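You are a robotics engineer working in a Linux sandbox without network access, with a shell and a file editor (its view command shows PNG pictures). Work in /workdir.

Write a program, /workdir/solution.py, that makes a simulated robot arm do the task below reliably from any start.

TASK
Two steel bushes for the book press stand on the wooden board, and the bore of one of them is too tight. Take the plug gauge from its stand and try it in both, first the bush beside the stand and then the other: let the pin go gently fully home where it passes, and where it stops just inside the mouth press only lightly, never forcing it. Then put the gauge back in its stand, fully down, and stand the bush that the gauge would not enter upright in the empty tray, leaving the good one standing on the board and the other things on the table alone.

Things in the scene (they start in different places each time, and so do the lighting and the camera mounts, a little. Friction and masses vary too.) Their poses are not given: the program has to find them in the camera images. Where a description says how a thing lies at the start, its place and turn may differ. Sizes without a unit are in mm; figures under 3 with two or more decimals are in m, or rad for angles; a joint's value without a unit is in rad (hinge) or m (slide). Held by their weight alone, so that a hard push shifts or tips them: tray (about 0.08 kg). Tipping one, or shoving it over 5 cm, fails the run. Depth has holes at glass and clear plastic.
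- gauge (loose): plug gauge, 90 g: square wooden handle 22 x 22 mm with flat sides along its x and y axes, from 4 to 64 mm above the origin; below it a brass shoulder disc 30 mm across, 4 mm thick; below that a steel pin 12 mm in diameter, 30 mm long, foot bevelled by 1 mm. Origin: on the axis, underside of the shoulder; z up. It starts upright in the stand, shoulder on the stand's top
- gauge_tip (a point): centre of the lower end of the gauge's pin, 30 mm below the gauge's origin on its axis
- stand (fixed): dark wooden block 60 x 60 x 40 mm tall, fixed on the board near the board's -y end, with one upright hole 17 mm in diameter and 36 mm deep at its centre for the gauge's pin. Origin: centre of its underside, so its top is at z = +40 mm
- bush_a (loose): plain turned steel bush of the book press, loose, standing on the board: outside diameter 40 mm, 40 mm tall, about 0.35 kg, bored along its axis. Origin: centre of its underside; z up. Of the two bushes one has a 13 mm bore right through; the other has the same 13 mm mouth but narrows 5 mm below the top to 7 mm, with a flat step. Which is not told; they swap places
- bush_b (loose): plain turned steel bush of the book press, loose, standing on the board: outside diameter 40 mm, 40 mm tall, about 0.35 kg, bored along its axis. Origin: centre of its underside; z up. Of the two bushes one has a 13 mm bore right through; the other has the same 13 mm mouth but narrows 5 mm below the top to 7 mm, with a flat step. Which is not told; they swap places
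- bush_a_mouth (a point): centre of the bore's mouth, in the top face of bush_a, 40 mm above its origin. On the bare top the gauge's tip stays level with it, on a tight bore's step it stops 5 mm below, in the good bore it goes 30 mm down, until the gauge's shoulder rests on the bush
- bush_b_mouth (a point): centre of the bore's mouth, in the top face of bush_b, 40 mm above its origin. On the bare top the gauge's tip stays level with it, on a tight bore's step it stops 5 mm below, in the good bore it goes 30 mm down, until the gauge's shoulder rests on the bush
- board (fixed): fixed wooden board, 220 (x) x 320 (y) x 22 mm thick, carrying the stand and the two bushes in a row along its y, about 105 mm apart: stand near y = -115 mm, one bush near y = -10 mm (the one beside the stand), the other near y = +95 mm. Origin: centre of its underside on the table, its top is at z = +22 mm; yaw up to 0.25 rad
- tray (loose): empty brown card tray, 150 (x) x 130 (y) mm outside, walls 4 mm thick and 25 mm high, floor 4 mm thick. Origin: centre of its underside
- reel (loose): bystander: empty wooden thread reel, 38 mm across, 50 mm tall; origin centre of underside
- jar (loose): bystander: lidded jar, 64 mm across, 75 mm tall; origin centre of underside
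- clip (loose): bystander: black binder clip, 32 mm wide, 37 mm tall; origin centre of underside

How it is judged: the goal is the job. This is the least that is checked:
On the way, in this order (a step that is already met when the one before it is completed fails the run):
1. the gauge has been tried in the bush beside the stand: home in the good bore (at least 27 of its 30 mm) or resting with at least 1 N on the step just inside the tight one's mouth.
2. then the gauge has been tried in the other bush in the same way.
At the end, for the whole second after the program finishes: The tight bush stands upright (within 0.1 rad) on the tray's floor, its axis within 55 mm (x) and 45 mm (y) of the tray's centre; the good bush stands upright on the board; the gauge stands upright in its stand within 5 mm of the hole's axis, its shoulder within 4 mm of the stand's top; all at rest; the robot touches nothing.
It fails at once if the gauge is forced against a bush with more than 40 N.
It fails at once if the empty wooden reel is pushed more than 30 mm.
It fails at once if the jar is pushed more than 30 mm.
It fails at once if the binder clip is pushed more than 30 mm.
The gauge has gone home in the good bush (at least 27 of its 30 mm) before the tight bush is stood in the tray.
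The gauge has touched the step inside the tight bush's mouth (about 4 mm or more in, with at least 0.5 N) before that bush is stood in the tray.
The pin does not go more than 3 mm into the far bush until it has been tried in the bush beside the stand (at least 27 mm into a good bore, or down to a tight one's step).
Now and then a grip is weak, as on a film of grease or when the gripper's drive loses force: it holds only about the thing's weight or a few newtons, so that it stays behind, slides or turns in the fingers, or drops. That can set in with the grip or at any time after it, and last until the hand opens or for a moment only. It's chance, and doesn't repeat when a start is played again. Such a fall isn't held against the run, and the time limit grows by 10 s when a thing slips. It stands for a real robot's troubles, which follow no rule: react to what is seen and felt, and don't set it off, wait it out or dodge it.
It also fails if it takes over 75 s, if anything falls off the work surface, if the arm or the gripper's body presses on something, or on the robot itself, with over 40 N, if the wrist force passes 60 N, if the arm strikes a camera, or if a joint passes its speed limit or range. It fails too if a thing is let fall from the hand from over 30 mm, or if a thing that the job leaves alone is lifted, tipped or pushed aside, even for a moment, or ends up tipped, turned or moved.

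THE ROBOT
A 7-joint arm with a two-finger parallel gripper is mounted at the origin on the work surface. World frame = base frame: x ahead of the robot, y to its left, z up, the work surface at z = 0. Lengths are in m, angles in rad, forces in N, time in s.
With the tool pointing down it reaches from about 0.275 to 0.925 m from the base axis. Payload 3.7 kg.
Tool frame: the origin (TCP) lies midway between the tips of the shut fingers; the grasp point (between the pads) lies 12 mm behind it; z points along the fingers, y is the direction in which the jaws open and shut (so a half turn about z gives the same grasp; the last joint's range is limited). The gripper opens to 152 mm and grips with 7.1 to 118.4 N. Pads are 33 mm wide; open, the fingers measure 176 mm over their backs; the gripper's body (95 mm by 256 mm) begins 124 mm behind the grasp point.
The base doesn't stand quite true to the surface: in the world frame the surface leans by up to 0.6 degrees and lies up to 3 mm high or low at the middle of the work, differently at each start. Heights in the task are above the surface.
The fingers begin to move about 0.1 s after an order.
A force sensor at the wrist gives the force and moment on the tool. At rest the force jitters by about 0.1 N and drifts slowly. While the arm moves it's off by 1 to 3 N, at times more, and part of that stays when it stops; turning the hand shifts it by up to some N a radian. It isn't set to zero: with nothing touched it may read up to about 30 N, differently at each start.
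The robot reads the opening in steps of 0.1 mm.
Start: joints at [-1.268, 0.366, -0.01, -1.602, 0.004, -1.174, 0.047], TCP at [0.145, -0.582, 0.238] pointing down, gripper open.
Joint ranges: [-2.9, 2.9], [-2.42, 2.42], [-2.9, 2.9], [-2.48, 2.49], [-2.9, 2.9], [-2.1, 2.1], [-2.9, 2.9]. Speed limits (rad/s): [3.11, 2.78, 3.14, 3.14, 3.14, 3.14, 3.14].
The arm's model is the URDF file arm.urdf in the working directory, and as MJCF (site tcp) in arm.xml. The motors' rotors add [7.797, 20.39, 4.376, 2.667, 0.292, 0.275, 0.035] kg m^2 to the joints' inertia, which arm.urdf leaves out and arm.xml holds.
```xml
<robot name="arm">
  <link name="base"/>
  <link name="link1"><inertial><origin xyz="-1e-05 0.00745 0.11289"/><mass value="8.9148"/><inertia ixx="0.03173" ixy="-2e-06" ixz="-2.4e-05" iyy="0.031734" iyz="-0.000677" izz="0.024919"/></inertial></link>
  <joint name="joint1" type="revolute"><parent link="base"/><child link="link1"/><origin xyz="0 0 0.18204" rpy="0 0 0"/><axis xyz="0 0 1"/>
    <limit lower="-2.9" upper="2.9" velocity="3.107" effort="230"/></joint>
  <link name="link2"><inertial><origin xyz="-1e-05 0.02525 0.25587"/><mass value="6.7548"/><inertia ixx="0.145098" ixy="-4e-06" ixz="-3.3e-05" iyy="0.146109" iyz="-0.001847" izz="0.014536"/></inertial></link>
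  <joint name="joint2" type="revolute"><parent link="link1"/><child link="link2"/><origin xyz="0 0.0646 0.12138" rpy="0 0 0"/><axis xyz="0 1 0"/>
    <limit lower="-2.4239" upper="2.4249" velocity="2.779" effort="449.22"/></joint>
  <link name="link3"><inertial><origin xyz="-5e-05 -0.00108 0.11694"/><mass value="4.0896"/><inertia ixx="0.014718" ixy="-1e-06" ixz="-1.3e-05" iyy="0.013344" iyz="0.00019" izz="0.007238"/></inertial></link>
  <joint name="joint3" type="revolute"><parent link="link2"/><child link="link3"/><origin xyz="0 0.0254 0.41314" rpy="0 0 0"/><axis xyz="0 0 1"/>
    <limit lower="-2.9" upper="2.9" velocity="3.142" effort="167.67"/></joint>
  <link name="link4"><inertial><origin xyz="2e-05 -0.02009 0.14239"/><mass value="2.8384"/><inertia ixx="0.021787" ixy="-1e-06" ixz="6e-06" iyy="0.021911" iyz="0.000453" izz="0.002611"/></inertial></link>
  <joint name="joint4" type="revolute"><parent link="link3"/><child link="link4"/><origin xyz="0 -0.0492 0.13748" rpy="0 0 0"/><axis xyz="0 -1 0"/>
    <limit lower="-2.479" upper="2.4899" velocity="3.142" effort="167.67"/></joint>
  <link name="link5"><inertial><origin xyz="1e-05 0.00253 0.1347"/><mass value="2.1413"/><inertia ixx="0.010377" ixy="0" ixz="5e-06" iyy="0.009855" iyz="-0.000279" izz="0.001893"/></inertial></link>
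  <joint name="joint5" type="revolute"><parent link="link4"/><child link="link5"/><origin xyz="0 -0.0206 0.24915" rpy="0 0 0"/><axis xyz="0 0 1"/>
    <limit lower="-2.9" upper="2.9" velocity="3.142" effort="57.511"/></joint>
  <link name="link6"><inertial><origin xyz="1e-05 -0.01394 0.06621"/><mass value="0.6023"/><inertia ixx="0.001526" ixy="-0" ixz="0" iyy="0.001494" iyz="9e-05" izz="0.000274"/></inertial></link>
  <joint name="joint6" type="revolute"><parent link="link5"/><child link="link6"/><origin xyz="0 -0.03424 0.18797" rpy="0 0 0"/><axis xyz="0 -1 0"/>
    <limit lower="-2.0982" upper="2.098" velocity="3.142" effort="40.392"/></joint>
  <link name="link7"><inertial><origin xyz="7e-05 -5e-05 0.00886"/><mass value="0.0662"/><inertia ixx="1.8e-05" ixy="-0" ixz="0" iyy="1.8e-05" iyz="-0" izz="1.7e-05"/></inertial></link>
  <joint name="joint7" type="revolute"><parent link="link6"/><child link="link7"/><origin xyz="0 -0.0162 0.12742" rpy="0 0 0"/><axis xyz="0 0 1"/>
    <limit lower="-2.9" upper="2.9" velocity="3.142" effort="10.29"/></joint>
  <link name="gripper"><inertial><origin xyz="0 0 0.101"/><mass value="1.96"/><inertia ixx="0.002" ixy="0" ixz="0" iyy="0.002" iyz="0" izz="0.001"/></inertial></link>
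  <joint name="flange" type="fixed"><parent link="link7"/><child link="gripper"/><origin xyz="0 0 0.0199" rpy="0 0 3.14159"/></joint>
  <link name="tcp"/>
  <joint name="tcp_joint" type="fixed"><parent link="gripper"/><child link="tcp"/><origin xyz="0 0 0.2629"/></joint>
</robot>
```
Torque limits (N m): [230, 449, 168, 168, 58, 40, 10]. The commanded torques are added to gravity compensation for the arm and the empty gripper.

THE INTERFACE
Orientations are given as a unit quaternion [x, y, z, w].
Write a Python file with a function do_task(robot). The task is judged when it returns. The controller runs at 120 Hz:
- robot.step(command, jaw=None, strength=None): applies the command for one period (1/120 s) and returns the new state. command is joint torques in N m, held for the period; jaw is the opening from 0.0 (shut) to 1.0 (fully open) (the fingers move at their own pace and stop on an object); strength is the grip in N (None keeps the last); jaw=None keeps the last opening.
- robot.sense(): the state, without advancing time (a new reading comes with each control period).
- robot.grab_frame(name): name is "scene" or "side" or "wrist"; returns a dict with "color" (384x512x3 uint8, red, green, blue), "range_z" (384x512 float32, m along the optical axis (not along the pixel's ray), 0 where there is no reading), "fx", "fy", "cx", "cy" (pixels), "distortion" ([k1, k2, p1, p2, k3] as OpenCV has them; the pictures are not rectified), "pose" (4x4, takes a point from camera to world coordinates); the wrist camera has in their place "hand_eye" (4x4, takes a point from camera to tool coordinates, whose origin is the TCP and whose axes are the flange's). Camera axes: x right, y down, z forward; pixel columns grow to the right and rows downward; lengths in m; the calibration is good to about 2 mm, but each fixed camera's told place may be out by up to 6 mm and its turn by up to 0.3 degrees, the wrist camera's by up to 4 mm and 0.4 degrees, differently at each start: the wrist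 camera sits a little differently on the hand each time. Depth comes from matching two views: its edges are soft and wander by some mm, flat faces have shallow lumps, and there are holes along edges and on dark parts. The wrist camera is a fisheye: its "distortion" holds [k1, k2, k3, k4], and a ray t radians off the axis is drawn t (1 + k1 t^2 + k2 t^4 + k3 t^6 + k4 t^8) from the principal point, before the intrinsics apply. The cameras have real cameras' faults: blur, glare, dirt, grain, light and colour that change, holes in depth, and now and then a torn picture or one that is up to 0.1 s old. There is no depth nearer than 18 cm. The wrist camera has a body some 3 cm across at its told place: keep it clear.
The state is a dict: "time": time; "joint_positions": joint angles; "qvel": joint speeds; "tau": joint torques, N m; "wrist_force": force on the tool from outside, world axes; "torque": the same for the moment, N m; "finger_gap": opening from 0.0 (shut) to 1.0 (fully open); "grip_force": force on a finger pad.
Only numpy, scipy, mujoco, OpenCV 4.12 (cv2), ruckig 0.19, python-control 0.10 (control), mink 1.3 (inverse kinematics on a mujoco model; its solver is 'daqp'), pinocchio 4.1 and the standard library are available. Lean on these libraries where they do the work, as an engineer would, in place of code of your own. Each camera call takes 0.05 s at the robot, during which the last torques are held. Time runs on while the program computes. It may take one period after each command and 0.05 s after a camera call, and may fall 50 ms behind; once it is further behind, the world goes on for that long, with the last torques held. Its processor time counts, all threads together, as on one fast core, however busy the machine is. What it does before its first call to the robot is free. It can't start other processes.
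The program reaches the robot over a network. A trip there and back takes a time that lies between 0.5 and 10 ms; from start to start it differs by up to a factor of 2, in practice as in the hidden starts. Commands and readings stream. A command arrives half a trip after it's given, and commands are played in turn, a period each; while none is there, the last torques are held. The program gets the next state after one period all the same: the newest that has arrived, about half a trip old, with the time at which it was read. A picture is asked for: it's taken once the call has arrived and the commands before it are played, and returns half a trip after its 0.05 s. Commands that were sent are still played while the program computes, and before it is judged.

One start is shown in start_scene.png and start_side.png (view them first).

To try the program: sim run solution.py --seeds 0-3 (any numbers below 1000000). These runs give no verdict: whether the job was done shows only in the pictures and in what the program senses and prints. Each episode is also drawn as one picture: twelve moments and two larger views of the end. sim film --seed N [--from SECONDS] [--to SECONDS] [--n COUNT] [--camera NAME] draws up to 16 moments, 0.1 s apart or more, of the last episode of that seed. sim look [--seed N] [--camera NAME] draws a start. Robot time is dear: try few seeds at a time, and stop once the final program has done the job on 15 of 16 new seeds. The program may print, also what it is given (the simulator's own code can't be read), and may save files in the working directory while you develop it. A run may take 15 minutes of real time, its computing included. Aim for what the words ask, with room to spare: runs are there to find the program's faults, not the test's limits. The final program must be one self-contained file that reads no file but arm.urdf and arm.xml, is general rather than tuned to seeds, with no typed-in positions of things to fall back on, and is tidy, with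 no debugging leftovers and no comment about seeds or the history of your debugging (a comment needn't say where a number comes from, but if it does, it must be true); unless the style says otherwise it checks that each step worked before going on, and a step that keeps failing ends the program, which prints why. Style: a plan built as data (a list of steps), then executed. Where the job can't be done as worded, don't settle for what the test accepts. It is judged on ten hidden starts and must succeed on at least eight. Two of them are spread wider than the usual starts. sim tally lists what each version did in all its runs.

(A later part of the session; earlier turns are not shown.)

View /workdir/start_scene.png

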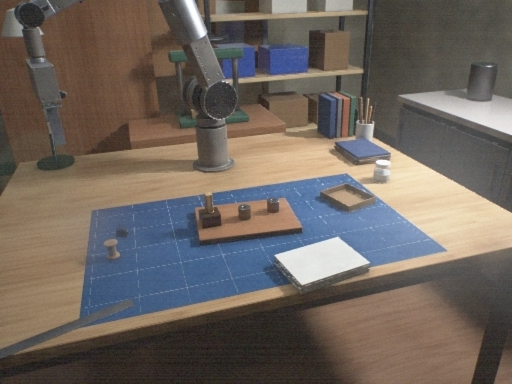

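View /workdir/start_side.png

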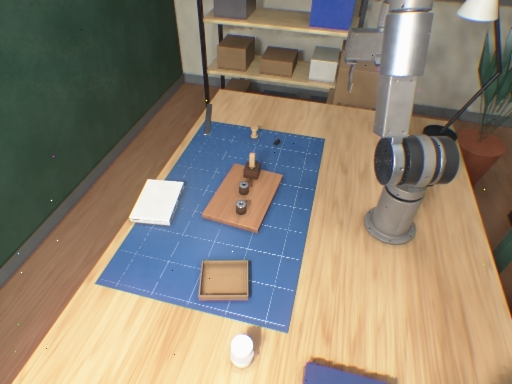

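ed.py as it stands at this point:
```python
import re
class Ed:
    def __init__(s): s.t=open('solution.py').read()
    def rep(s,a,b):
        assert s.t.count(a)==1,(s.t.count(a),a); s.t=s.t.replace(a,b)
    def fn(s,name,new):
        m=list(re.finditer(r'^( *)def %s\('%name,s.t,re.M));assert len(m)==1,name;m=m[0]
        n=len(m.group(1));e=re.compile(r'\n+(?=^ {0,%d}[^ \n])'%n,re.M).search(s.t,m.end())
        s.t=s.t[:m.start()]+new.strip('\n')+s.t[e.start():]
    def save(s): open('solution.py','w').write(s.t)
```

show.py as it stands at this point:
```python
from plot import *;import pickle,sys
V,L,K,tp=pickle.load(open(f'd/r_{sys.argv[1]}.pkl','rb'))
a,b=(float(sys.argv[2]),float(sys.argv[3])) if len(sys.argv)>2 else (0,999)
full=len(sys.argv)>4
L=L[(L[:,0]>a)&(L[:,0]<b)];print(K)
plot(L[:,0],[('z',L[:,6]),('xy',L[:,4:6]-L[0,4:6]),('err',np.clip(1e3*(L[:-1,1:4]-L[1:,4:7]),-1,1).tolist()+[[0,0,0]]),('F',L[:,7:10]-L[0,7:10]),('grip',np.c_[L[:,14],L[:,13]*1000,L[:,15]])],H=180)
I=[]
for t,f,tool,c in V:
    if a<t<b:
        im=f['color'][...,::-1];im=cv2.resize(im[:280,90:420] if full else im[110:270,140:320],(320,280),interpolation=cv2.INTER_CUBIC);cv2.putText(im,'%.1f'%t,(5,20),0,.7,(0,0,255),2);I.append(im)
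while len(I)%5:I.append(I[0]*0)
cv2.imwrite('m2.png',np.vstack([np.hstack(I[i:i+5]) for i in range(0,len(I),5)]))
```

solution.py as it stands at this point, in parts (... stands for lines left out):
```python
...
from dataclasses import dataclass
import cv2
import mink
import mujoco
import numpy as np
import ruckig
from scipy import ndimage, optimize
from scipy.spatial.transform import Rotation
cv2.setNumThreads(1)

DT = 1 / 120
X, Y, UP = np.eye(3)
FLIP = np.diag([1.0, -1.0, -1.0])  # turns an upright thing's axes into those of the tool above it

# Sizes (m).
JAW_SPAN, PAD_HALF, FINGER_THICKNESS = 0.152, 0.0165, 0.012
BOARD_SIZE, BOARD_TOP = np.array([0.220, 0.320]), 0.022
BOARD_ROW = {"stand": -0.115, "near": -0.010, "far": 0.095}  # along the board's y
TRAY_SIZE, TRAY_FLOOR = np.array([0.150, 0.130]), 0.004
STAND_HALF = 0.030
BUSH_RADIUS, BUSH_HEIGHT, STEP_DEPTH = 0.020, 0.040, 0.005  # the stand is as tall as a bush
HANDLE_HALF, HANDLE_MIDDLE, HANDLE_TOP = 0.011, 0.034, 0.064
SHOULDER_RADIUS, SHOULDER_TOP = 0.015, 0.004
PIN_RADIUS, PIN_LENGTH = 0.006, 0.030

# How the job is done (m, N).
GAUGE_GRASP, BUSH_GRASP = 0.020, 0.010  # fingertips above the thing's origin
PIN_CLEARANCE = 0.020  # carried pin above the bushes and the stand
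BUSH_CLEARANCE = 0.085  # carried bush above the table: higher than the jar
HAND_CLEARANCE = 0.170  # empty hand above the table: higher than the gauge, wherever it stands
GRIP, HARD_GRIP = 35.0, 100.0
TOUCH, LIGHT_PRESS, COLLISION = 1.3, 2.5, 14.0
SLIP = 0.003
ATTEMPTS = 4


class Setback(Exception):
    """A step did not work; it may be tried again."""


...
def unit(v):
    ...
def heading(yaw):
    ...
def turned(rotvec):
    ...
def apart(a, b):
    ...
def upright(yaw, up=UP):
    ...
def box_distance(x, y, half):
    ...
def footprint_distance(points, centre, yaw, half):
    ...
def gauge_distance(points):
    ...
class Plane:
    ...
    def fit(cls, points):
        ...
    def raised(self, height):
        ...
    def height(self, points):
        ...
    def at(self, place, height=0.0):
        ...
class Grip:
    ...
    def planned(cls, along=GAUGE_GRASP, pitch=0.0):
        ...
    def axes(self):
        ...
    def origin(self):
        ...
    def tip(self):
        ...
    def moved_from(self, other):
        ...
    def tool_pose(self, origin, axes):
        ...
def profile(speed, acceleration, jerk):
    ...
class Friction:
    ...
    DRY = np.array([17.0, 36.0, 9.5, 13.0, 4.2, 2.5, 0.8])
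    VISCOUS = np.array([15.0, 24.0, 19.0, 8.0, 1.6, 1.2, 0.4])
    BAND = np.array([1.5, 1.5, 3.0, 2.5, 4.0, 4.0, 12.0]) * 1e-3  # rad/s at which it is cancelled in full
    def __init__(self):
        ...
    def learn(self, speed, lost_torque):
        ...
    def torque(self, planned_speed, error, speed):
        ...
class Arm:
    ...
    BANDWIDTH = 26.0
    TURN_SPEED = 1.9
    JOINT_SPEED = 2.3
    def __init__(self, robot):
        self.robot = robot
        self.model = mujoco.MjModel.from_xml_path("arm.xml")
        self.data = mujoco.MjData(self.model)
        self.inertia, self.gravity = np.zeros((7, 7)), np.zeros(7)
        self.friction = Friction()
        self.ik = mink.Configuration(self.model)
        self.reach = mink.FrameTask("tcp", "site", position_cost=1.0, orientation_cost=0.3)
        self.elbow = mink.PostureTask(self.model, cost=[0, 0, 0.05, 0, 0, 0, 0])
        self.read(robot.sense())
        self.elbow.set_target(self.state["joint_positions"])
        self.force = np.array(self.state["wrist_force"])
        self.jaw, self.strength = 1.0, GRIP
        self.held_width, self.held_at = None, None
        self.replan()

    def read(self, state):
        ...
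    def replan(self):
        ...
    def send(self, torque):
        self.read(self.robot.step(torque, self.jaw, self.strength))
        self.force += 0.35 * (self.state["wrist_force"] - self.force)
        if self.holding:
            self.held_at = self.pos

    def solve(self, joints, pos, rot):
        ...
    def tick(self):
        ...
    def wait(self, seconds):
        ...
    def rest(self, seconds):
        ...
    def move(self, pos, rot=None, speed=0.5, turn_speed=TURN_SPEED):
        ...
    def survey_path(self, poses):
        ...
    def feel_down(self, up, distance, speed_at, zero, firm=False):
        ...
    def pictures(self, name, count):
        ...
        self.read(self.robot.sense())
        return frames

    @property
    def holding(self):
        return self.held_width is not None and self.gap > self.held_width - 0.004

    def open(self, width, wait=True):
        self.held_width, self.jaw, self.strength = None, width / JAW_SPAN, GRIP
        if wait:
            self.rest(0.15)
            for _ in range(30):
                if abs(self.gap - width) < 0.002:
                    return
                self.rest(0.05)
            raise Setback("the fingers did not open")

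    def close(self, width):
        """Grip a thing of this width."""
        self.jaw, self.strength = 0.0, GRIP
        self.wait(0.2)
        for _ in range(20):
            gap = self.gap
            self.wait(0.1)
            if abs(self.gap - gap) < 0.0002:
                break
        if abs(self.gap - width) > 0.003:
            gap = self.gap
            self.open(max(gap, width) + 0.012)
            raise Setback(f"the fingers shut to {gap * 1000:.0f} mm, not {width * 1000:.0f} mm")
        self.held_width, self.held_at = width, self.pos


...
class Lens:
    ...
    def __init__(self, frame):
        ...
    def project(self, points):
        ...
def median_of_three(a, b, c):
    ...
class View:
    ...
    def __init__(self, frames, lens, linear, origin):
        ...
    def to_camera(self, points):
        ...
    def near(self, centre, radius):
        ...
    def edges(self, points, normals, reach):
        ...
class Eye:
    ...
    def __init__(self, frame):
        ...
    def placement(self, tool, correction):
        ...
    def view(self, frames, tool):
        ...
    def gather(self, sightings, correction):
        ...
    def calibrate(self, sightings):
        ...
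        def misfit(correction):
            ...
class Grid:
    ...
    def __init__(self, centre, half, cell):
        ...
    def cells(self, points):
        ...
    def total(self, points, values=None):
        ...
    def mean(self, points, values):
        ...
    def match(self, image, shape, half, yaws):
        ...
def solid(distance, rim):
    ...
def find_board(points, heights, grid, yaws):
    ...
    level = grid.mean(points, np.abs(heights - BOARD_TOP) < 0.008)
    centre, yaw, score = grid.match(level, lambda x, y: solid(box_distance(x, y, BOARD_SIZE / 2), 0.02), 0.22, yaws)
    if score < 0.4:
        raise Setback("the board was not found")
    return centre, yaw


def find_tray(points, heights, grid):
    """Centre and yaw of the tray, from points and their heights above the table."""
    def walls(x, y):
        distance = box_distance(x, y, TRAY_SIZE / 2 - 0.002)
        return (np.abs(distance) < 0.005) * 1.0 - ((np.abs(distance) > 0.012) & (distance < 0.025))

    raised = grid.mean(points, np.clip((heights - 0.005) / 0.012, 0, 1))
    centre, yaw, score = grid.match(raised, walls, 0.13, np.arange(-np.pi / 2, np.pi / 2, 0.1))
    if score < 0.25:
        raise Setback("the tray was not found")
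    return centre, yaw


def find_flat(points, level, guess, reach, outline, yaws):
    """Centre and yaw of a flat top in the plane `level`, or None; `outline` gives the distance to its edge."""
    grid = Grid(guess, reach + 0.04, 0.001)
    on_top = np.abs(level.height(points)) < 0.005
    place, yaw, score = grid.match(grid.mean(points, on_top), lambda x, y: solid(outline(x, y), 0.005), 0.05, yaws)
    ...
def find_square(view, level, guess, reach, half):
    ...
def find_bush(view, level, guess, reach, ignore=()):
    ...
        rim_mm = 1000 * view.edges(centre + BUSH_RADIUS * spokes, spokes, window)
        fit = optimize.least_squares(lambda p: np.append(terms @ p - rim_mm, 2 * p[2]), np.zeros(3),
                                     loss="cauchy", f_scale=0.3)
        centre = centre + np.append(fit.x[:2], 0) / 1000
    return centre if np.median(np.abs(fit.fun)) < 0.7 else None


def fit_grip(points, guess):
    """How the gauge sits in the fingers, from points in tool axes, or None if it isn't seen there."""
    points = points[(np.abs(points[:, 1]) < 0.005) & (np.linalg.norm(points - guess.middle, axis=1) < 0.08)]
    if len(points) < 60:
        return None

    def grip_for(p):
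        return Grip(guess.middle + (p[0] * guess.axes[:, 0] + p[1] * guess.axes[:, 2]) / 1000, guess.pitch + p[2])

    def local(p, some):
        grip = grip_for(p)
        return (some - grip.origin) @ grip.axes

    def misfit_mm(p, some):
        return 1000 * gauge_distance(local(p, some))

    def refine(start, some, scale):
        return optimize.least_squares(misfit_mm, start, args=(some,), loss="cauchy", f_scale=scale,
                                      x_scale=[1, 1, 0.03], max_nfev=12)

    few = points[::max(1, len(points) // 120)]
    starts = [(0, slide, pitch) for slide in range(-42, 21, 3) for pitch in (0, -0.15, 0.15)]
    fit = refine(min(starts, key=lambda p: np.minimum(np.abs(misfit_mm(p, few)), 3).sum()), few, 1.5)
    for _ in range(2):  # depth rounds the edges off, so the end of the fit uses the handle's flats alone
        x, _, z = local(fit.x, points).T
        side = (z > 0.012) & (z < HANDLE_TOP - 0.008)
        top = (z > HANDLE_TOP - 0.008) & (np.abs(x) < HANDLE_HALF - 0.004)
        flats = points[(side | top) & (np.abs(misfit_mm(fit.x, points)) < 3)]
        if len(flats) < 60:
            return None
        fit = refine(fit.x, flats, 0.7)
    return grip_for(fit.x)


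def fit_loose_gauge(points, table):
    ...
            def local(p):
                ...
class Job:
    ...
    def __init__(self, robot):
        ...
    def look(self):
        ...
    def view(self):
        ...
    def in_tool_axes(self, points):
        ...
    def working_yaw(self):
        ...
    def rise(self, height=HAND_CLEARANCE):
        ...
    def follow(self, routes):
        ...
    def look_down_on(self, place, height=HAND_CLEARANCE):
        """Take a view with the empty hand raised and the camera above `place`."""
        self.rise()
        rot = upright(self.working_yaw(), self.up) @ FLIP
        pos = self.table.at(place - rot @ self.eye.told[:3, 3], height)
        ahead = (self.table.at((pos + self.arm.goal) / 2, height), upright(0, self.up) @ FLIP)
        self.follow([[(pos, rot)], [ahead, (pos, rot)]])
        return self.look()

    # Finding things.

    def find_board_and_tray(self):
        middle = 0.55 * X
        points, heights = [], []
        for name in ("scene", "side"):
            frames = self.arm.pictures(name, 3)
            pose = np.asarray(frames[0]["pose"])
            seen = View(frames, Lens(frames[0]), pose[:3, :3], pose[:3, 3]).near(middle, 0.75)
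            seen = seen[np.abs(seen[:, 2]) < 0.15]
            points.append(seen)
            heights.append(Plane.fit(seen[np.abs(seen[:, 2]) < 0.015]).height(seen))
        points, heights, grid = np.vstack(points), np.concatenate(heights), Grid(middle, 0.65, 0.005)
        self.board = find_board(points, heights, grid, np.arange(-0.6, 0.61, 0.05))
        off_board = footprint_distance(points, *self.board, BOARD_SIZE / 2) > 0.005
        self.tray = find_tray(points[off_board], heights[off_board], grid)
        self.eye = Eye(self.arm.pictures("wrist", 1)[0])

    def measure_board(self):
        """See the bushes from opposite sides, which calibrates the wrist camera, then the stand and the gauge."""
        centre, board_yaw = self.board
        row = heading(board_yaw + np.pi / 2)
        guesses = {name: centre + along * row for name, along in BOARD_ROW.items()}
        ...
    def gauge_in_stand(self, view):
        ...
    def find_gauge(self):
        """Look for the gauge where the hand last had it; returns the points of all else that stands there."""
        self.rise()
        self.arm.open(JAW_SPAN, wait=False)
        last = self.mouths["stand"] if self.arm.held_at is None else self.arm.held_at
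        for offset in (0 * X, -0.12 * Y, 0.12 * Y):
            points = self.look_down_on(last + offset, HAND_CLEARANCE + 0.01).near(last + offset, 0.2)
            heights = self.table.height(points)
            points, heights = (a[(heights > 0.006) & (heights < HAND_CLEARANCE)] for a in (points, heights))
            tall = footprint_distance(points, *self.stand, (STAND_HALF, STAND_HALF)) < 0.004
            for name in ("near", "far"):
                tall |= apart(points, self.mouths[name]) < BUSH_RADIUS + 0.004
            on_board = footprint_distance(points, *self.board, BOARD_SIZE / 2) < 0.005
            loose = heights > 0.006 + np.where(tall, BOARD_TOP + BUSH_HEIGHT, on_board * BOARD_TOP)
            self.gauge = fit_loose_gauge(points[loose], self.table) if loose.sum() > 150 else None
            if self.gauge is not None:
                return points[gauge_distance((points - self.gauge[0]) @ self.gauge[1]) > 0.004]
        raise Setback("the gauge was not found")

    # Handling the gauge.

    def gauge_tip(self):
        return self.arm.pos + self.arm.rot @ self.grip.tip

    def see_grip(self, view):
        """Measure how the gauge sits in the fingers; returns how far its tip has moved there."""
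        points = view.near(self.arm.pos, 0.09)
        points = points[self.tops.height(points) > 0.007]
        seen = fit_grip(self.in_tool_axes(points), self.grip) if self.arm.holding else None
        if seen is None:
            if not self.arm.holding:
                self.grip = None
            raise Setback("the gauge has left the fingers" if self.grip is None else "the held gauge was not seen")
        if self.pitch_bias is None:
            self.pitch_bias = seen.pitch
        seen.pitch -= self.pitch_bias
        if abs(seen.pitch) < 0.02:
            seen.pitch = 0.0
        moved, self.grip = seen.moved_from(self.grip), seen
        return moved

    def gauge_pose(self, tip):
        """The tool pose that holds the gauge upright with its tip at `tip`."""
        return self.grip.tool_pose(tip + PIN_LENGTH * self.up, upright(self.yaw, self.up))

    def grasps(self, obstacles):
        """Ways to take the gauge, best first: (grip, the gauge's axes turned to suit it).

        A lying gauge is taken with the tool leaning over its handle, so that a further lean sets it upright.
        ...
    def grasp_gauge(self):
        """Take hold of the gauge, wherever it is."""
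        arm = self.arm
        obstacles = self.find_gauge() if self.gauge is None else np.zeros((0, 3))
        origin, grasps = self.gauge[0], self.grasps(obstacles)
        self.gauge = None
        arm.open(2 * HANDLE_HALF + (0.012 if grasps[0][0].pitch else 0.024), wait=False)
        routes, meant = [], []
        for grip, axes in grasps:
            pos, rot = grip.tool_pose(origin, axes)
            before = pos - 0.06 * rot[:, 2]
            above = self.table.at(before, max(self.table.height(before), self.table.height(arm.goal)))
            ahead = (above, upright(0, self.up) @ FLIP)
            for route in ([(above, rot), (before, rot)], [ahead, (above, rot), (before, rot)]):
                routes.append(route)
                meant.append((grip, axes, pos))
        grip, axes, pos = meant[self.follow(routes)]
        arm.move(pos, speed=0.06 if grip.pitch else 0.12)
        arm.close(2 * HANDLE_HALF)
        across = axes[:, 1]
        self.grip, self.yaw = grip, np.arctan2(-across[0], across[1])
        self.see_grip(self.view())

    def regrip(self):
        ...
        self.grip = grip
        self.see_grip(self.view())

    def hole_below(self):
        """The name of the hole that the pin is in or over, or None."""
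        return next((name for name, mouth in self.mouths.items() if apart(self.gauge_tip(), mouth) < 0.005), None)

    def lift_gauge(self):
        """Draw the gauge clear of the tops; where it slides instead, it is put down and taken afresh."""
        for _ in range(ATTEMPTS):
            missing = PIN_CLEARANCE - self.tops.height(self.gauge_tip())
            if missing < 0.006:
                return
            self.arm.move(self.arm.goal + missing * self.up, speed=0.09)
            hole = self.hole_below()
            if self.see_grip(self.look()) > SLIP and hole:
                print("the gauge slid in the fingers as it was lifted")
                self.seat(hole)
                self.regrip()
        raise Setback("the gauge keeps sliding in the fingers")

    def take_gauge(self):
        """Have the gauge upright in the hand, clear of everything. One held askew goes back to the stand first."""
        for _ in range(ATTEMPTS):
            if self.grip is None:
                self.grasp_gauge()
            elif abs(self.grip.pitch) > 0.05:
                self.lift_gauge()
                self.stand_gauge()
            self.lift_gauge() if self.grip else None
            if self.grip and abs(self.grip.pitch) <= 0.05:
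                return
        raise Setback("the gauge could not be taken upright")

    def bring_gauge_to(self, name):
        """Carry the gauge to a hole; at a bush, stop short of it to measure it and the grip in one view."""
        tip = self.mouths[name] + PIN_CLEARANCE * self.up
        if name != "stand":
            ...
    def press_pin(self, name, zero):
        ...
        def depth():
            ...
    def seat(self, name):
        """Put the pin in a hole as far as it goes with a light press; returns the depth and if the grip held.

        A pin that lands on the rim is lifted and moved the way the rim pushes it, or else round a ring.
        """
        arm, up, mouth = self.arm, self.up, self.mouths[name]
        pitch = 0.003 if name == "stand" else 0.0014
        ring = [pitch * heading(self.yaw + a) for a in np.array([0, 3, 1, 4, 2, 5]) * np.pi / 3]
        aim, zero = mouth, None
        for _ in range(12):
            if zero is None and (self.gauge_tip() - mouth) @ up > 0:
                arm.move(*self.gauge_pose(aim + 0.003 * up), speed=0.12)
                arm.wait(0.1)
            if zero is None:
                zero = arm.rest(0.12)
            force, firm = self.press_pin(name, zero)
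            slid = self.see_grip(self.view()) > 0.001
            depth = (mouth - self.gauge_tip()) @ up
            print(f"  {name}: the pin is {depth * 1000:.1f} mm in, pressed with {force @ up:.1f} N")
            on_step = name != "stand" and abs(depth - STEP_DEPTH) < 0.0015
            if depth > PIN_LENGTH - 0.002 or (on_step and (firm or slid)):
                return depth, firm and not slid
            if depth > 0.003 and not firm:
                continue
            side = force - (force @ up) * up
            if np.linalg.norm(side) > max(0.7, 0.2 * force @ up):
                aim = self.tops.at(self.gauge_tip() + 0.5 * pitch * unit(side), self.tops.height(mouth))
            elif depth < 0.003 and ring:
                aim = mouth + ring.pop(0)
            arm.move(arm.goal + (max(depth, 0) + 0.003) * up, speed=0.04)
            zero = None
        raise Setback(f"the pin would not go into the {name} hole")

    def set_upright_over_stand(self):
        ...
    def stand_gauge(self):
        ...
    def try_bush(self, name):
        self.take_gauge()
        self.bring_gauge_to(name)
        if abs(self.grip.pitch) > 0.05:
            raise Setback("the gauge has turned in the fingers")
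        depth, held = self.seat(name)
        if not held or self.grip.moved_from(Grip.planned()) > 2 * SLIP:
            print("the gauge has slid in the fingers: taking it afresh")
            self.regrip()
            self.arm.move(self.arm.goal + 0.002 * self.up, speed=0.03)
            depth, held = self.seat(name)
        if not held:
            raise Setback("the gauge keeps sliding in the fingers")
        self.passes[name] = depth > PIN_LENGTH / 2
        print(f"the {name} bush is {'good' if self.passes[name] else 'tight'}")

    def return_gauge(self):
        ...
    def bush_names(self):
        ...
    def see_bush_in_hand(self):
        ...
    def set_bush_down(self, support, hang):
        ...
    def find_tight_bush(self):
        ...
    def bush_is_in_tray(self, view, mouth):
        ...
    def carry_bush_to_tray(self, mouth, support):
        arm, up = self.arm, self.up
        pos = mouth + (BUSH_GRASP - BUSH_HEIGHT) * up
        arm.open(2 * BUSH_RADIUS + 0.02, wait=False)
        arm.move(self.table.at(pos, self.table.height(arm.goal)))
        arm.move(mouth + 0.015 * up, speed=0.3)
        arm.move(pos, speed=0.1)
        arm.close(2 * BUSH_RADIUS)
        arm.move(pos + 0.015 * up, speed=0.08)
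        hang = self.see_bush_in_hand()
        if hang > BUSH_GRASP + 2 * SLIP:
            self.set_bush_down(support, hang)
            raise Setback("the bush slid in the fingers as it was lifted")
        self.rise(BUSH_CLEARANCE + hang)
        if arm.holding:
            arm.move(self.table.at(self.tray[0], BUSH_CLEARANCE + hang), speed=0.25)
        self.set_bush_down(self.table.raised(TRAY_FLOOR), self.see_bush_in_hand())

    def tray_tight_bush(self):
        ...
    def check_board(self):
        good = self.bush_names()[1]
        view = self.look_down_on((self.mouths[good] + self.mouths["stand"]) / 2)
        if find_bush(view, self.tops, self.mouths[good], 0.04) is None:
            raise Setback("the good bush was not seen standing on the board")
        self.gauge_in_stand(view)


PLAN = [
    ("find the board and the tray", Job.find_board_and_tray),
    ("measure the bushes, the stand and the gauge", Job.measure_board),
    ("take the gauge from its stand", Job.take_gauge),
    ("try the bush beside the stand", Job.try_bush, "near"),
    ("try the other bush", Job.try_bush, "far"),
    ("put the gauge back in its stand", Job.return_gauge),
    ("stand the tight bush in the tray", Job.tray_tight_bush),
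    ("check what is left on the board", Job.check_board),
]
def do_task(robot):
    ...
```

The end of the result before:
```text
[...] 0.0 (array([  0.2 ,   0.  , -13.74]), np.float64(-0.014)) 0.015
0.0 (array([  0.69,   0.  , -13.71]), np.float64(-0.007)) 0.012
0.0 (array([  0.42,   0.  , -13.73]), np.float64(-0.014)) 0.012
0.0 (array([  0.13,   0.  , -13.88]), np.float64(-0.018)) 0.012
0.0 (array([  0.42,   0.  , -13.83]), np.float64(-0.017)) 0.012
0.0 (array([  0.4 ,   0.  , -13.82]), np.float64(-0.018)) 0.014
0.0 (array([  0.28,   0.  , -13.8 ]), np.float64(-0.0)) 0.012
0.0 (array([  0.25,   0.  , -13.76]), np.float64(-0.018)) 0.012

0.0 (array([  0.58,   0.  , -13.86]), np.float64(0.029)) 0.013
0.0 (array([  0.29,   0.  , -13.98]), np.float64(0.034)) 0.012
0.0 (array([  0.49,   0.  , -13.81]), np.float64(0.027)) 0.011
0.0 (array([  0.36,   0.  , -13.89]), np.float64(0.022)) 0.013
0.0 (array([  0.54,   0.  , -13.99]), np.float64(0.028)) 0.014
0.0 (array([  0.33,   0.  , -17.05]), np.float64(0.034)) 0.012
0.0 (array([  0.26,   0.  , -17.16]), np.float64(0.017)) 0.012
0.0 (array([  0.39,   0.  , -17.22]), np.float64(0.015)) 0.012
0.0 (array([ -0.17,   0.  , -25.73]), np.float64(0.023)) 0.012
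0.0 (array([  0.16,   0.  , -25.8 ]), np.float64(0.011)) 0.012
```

```bash
cd /workdir; python - <<'E'
from ed import *
e=Ed()
e.rep('GRIP, HARD_GRIP = 35.0, 100.0\n','GRIP = 35.0\n')
e.rep('SLIP = 0.003\n','SLIP, ASKEW = 0.003, 0.06  # m, rad: a thing has slid or turned in the fingers\n')
e.rep('self.jaw, self.strength = 1.0, GRIP','self.jaw = 1.0')
e.rep('self.jaw, self.strength))','self.jaw, GRIP))')
e.rep('self.held_width, self.jaw, self.strength = None, width / JAW_SPAN, GRIP','self.held_width, self.jaw = None, width / JAW_SPAN')
e.rep('self.jaw, self.strength = 0.0, GRIP','self.jaw = 0.0')
e.rep('''    def open(self''','''    @property
    def grip_is_weak(self):
        return self.state["grip_force"] < 0.8 * GRIP

    def open(self''')
e.rep('def fit_grip(points, guess):','def fit_grip(points, guess, pitches):')
e.rep('for pitch in (0, -0.15, 0.15)]','for pitch in pitches]')
e.rep('if len(flats) < 60:','if len(flats) < max(60, 0.3 * len(points)):')
e.fn('see_grip','''
    def see_grip(self, view):
        """Measure how the gauge sits in the fingers; returns how far its tip has moved there."""
        if not self.arm.holding:
            self.grip = None
            raise Setback("the gauge has left the fingers")
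        points = view.near(self.arm.pos, 0.09)
        points = self.in_tool_axes(points[self.tops.height(points) > 0.007])
        seen = (fit_grip(points, self.grip, (0, -0.15, 0.15))
                or fit_grip(points, self.grip, np.arange(-1.2, 1.21, 0.15)))
        if seen is None:
            raise Setback("the gauge was not seen in the fingers")
        if self.pitch_bias is None:
            self.pitch_bias = np.clip(seen.pitch, -0.04, 0.04)
        seen.pitch -= self.pitch_bias
        if abs(seen.pitch) < 0.035:  # no more than the lumps in the depth
            seen.pitch = 0.0
        moved, self.grip = seen.moved_from(self.grip), seen
        return moved
''')
e.rep('''np.arctan2(-across[0], across[1])
        self.see_grip(self.view())''','''np.arctan2(-across[0], across[1])
        if self.pitch_bias is None:
            self.see_grip(self.view())''')
e.fn('lift_gauge','''
    def lift_gauge(self):
        """Draw the gauge clear of the tops; where it slides instead, it is put down and taken afresh."""
        for _ in range(ATTEMPTS):
            missing = PIN_CLEARANCE - self.tops.height(self.gauge_tip())
            if missing < 0.006:
                return
            self.arm.move(self.arm.goal + missing * self.up, speed=0.09)
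            hole = self.hole_below()
            if self.see_grip(self.look()) > SLIP and hole:
                print("the gauge slid in the fingers as it was lifted: taking it afresh")
                self.seat(hole)
                self.regrip()
        raise Setback("the gauge keeps sliding in the fingers")
''')
e.fn('take_gauge','''
    def take_gauge(self):
        """Have the gauge upright in the hand, clear of everything. One held askew goes back to the stand first."""
        for _ in range(ATTEMPTS):
            if self.grip is None:
                self.grasp_gauge()
            self.lift_gauge()
            if abs(self.grip.pitch) <= ASKEW:
                return
            self.stand_gauge()
        raise Setback("the gauge could not be taken upright")
''')
e.rep('if abs(self.grip.pitch) > 0.05:','if abs(self.grip.pitch) > ASKEW:')
e.rep('''            slid = self.see_grip(self.view()) > 0.001
''','''            moved = self.see_grip(self.view())
            slid = moved > 0.001
''')
e.rep('''            if depth > 0.003 and not firm:
                continue
''','''            if depth > 0.003 and not firm:
                continue
            if moved > SLIP and not firm:
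                self.regrip()
''')
e.rep('for _ in range(12):','for _ in range(9):')
e.rep('if not held or self.grip.moved_from','if not held or self.arm.grip_is_weak or self.grip.moved_from')
e.rep('print("the gauge has slid in the fingers: taking it afresh")','print("the fingers don\'t hold the gauge well: taking it afresh")')
e.rep('if hang > BUSH_GRASP + 2 * SLIP:','if hang > BUSH_GRASP + 2 * SLIP or arm.grip_is_weak:')
e.rep('"the bush slid in the fingers as it was lifted"','"the fingers did not hold the bush well"')
e.rep('''        self.rise()
        self.arm.open(JAW_SPAN, wait=False)
        last =''','''        last =''')
e.rep('''        self.rise()
        rot = upright(self.working''','''        self.rise()
        self.arm.open(0.11, wait=False)
        rot = upright(self.working''')
e.rep('''        view = self.look_down_on((self.mouths[good] + self.mouths["stand"]) / 2)''','''        view = self.look_down_on(0.4 * self.mouths[good] + 0.6 * self.mouths["stand"])''')
e.save()
E
sed -i 's/a.strength,/0,/; s/weak=A\[.*/weak=A[(A[:,13]>.018)\&(A[:,13]<.0415)\&(A[:,14]>.5)\&(A[:,14]<30),0]/' dbg.py
cat solution.py dbg.py > dev.py; sim run dev.py --seeds 1-4
```

```text
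seed 1: ran (41.18 s, 0.82 s of it while the program computed)
  peaks (forces smoothed over 0.04 s; joint_speed as a share of its limit): {'wrist_N': 6.4, 'joint_speed': 0.65}
  printed:
    0.7 s: done: find the board and the tray
    6.2 s: done: measure the bushes, the stand and the gauge
    9.6 s: done: take the gauge from its stand
      near: the pin is 29.6 mm in, pressed with 5.7 N
    the near bush is good
    15.3 s: done: try the bush beside the stand
      far: the pin is 4.6 mm in, pressed with 5.1 N
    the far bush is tight
    19.8 s: done: try the other bush
      stand: the pin is 29.7 mm in, pressed with 7.1 N
    27.4 s: done: put the gauge back in its stand
    37.9 s: done: stand the tight bush in the tray
    39.7 s: done: check what is left on the board
    tag 857 calib [ 1.6  1.1  2.3  2.1  2.5  0.  -0.1] weak [ 8.25   35.9583]
seed 2: ran (45.14 s, 0.82 s of it while the program computed)
  peaks (forces smoothed over 0.04 s; joint_speed as a share of its limit): {'wrist_N': 6.6, 'joint_speed': 0.64}
  printed:
    0.8 s: done: find the board and the tray
    6.3 s: done: measure the bushes, the stand and the gauge
        t 9.0 grip [  1.5    0.   -14.48] 0.000 bias 0.012 F 11
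    10.0 s: done: take the gauge from its stand
        t 14.3 grip [  1.73   0.   -16.15] 0.000 bias 0.012 F 11
      near: the pin is 4.5 mm in, pressed with 0.9 N
    the fingers don't hold the gauge well: taking it afresh
      near: the pin is 4.5 mm in, pressed with 4.9 N
    the near bush is tight
    16.7 s: done: try the bush beside the stand
      far: the pin is 29.6 mm in, pressed with 4.9 N
    the far bush is good
    23.1 s: done: try the other bush
      stand: the pin is 29.5 mm in, pressed with 5.4 N
    31.1 s: done: put the gauge back in its stand
    41.9 s: done: stand the tight bush in the tray
    43.7 s: done: check what is left on the board
    tag 651 calib [-0.5 -2.4 -2.7  3.8 -0.5 -0.  -2.6] weak [ 8.6417 39.9583]
seed 3: ran (65.45 s, 0.69 s of it while the program computed)
  peaks (forces smoothed over 0.04 s; joint_speed as a share of its limit): {'wrist_N': 29.33, 'joint_speed': 0.64}
  printed:
    0.7 s: done: find the board and the tray
    6.3 s: done: measure the bushes, the stand and the gauge
        t 8.8 grip [  0.99   0.   -14.18] 0.000 bias -0.006 F 35
    9.8 s: done: take the gauge from its stand
      near: the pin is 29.8 mm in, pressed with 6.1 N
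    the near bush is good
    15.5 s: done: try the bush beside the stand
      far: the pin is 4.7 mm in, pressed with 4.5 N
    the far bush is tight
    20.1 s: done: try the other bush
      stand: the pin is 29.8 mm in, pressed with 6.3 N
    27.8 s: done: put the gauge back in its stand
    34.3 s: could not stand the tight bush in the tray: the hand ran into something
    44.2 s: could not stand the tight bush in the tray: the hand ran into something
    54.2 s: could not stand the tight bush in the tray: the hand ran into something
    64.0 s: could not stand the tight bush in the tray: the hand ran into something
    giving up
    tag 964 calib [ 1.4  3.1  0.4  0.5 -0.7  0.  -1.7] weak [ 8.45 61.75]
seed 4: ran (42.57 s, 0.82 s of it while the program computed)
  peaks (forces smoothed over 0.04 s; joint_speed as a share of its limit): {'wrist_N': 6.0, 'joint_speed': 0.64}
  printed:
    0.8 s: done: find the board and the tray
    6.2 s: done: measure the bushes, the stand and the gauge
    9.7 s: done: take the gauge from its stand
      near: the pin is 30.0 mm in, pressed with 5.6 N
    the near bush is good
    15.4 s: done: try the bush beside the stand
      far: the pin is 5.1 mm in, pressed with 4.2 N
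    the far bush is tight
    20.1 s: done: try the other bush
      stand: the pin is 30.1 mm in, pressed with 6.3 N
    27.9 s: done: put the gauge back in its stand
    39.0 s: done: stand the tight bush in the tray
    41.1 s: done: check what is left on the board
    tag 201 calib [ 2.2  0.   4.7 -0.7  0.   0.  -0.5] weak [ 8.3083 37.075 ]
seed 1 drawn, picture: /workdir/pics/film_9_1.png
seed 2 drawn, picture: /workdir/pics/film_9_2.png
seed 3 drawn, picture: /workdir/pics/film_9_3.png
seed 4 drawn, picture: /workdir/pics/film_9_4.png
4 run
```

```bash
cd /workdir; python show.py 964 27 46 f
```

View /workdir/m.png

View /workdir/pics/film_9_3.png

```text
{'mouths': {'near': array([ 0.57547259, -0.0535257 ,  0.0605559 ]), 'far': array([0.27835031, 0.03847451, 0.09140665]), 'stand': array([ 0.56280469, -0.16102418,  0.06020651])}, 'board': (array([ 0.578, -0.043,  0.   ]), np.float64(0.0350000000000006)), 'tray': (array([-0.0075, -0.0025,  0.    ]), np.float64(-0.07079632679489523)), 'stand': (array([ 0.5627476 , -0.16085628,  0.06036226]), np.float64(1.4000000000000001)), 'up': array([-0.00959628, -0.00256548,  0.99995066])}
```

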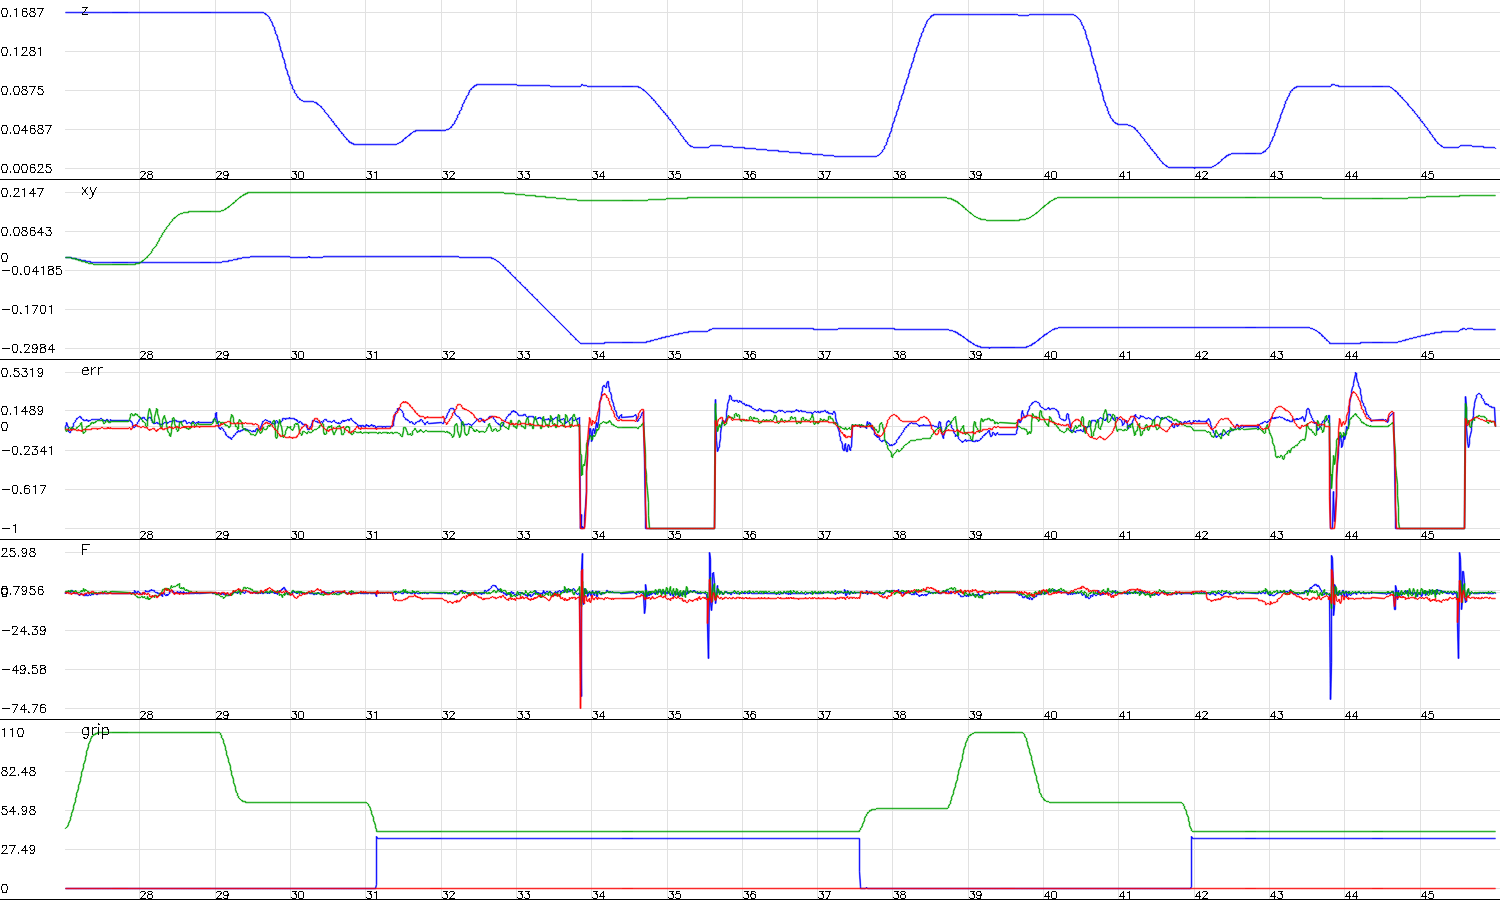

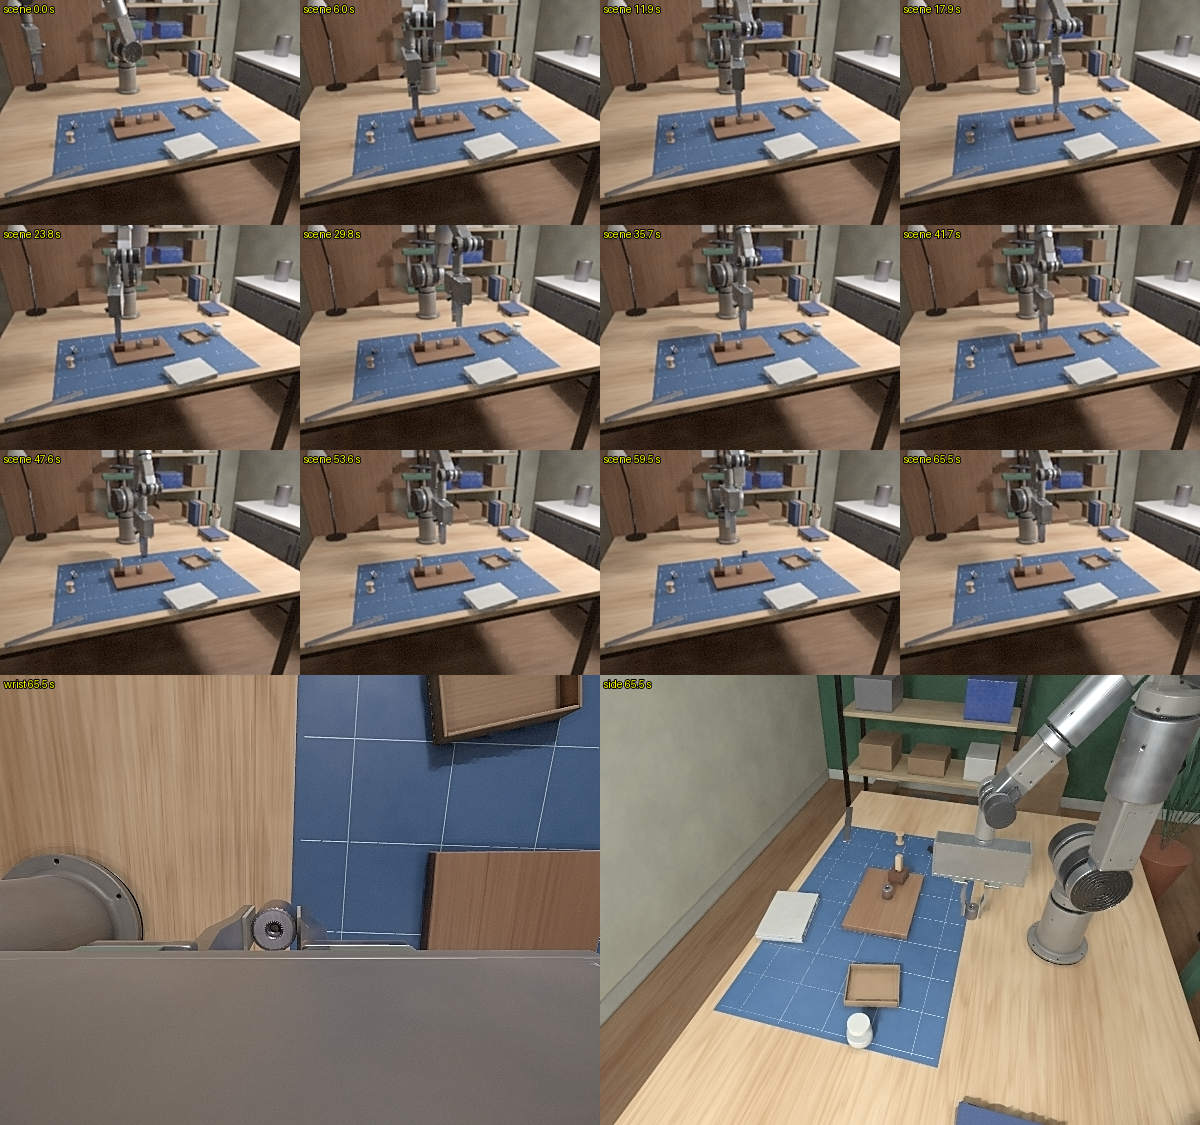

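```bash
cd /workdir; cat > probe3.py <<'E'
import pickle
def do_task(robot):
    F={n:[robot.grab_frame(n) for _ in range(3)] for n in ('scene','side')}
    pickle.dump(F,open('d/s_%05d.pkl'%(F['scene'][0]['pose'][0,3]*1e7%1e5),'wb'))
E
sim run probe3.py --seeds 3-14 | grep -c ran
python - <<'E'
from ed import *
e=Ed()
e.fn('find_tray','''
def find_tray(points, heights, grid):
    """Centre and yaw of the tray, from points and their heights above the table."""
    def walls(x, y):
        distance = box_distance(x, y, TRAY_SIZE / 2 - 0.002)
        return (np.abs(distance) < 0.005) * 1.0 - ((np.abs(distance) > 0.012) & (distance < 0.025))

    raised = grid.mean(points, np.clip((heights - 0.005) / 0.012, 0, 1) * (heights < TRAY_HEIGHT + 0.01))
    centre, yaw, score = grid.match(raised, walls, 0.13, np.arange(-np.pi / 2, np.pi / 2, 0.1))
    if score < 0.3:
        raise Setback("the tray was not found")
    return centre, yaw
''')
e.rep('TRAY_SIZE, TRAY_FLOOR = np.array([0.150, 0.130]), 0.004','TRAY_SIZE, TRAY_HEIGHT, TRAY_FLOOR = np.array([0.150, 0.130]), 0.025, 0.004')
e.rep('JAW_SPAN, PAD_HALF','NEAREST_REACH, FARTHEST_REACH = 0.275, 0.925\nJAW_SPAN, PAD_HALF')
e.fn('find_board_and_tray','''
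    def find_board_and_tray(self):
        points, heights = [], []
        for name in ("scene", "side"):
            frames = self.arm.pictures(name, 3)
            pose = np.asarray(frames[0]["pose"])
            seen = View(frames, Lens(frames[0]), pose[:3, :3], pose[:3, 3]).near(0 * X, FARTHEST_REACH)
            seen = seen[(np.abs(seen[:, 2]) < 0.15) & (apart(seen, 0 * X) > NEAREST_REACH - 0.05) & (seen[:, 0] > 0)]
            points.append(seen)
            heights.append(Plane.fit(seen[np.abs(seen[:, 2]) < 0.015]).height(seen))
        points, heights, grid = np.vstack(points), np.concatenate(heights), Grid(0.5 * X, 0.8, 0.005)
        self.board = find_board(points, heights, grid, np.arange(-0.6, 0.61, 0.05))
        off_board = footprint_distance(points, *self.board, BOARD_SIZE / 2) > 0.005
        self.tray = find_tray(points[off_board], heights[off_board], grid)
        self.eye = Eye(self.arm.pictures("wrist", 1)[0])
''')
e.save()
E
cat > t8.py <<'E'
import pickle,glob,time
exec(open('solution.py').read())
m0=Grid.match;ims=[]
def m(g,image,shape,half,yaws):
    r=m0(g,image,shape,half,yaws);im=image.copy();c=((r[0][:2]-g.corner)/g.cell).astype(int)
    if half<.2:
        v=cv2.cvtColor((im*255).astype('uint8'),8);cv2.circle(v,(int(c[1]),int(c[0])),3,(0,0,255),-1);ims.append(v[50:260])
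    k=22 if half<.2 else 35;im[max(c[0]-k,0):c[0]+k,max(c[1]-k,0):c[1]+k]=0
    print(r[0][:2].round(3),'%.2f score %.2f second %.2f'%(r[1],r[2],m0(g,im,shape,half,yaws)[2]),end=' | ');return r
Grid.match=m
for fn in sorted(glob.glob('d/s_*')):
    F=pickle.load(open(fn,'rb'));F['wrist']=[pickle.load(open('d/f0.pkl','rb'))['wrist']]
    class A: pictures=staticmethod(lambda n,c:F[n])
    j=Job.__new__(Job);j.arm=A;j.find_board_and_tray();print()
cv2.imwrite('m.png',np.vstack([np.hstack(ims[i:i+4]) for i in range(0,len(ims)-3,4)]))
E
python t8.py
```

View /workdir/m.png

```text
12
[ 0.552 -0.008] 0.15 score 0.70 second 0.29 | [0.518 0.278] -0.27 score 0.54 second 0.31 | 
[ 0.507 -0.032] 0.15 score 0.72 second 0.25 | [0.538 0.317] 0.13 score 0.40 second 0.30 | 
[ 0.522 -0.118] -0.10 score 0.76 second 0.27 | [0.528 0.302] 0.13 score 0.58 second 0.38 | 
[ 0.462 -0.172] -0.05 score 0.66 second 0.31 | [0.497 0.142] 0.13 score 0.59 second 0.36 | 
[ 0.558 -0.202] -0.20 score 0.72 second 0.29 | [0.572 0.292] 0.03 score 0.61 second 0.30 | 
[ 0.497 -0.042] -0.10 score 0.76 second 0.27 | [0.632 0.317] 0.13 score 0.37 second 0.35 | 
[ 0.588 -0.133] -0.20 score 0.74 second 0.22 | [0.528 0.403] 0.03 score 0.53 second 0.33 | 
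[0.578 0.017] -0.15 score 0.77 second 0.26 | [0.518 0.377] -0.27 score 0.56 second 0.28 | 
[ 0.582 -0.047] 0.05 score 0.76 second 0.29 | [0.512 0.312] 0.23 score 0.53 second 0.32 | 
[0.472 0.002] -0.15 score 0.78 second 0.28 | [0.607 0.322] -0.27 score 0.62 second 0.32 | 
[ 0.617 -0.093] 0.15 score 0.78 second 0.24 | [0.502 0.377] 0.23 score 0.46 second 0.31 | 
[ 0.507 -0.113] -0.25 score 0.72 second 0.30 | [0.562 0.242] -0.07 score 0.52 second 0.29 |
```

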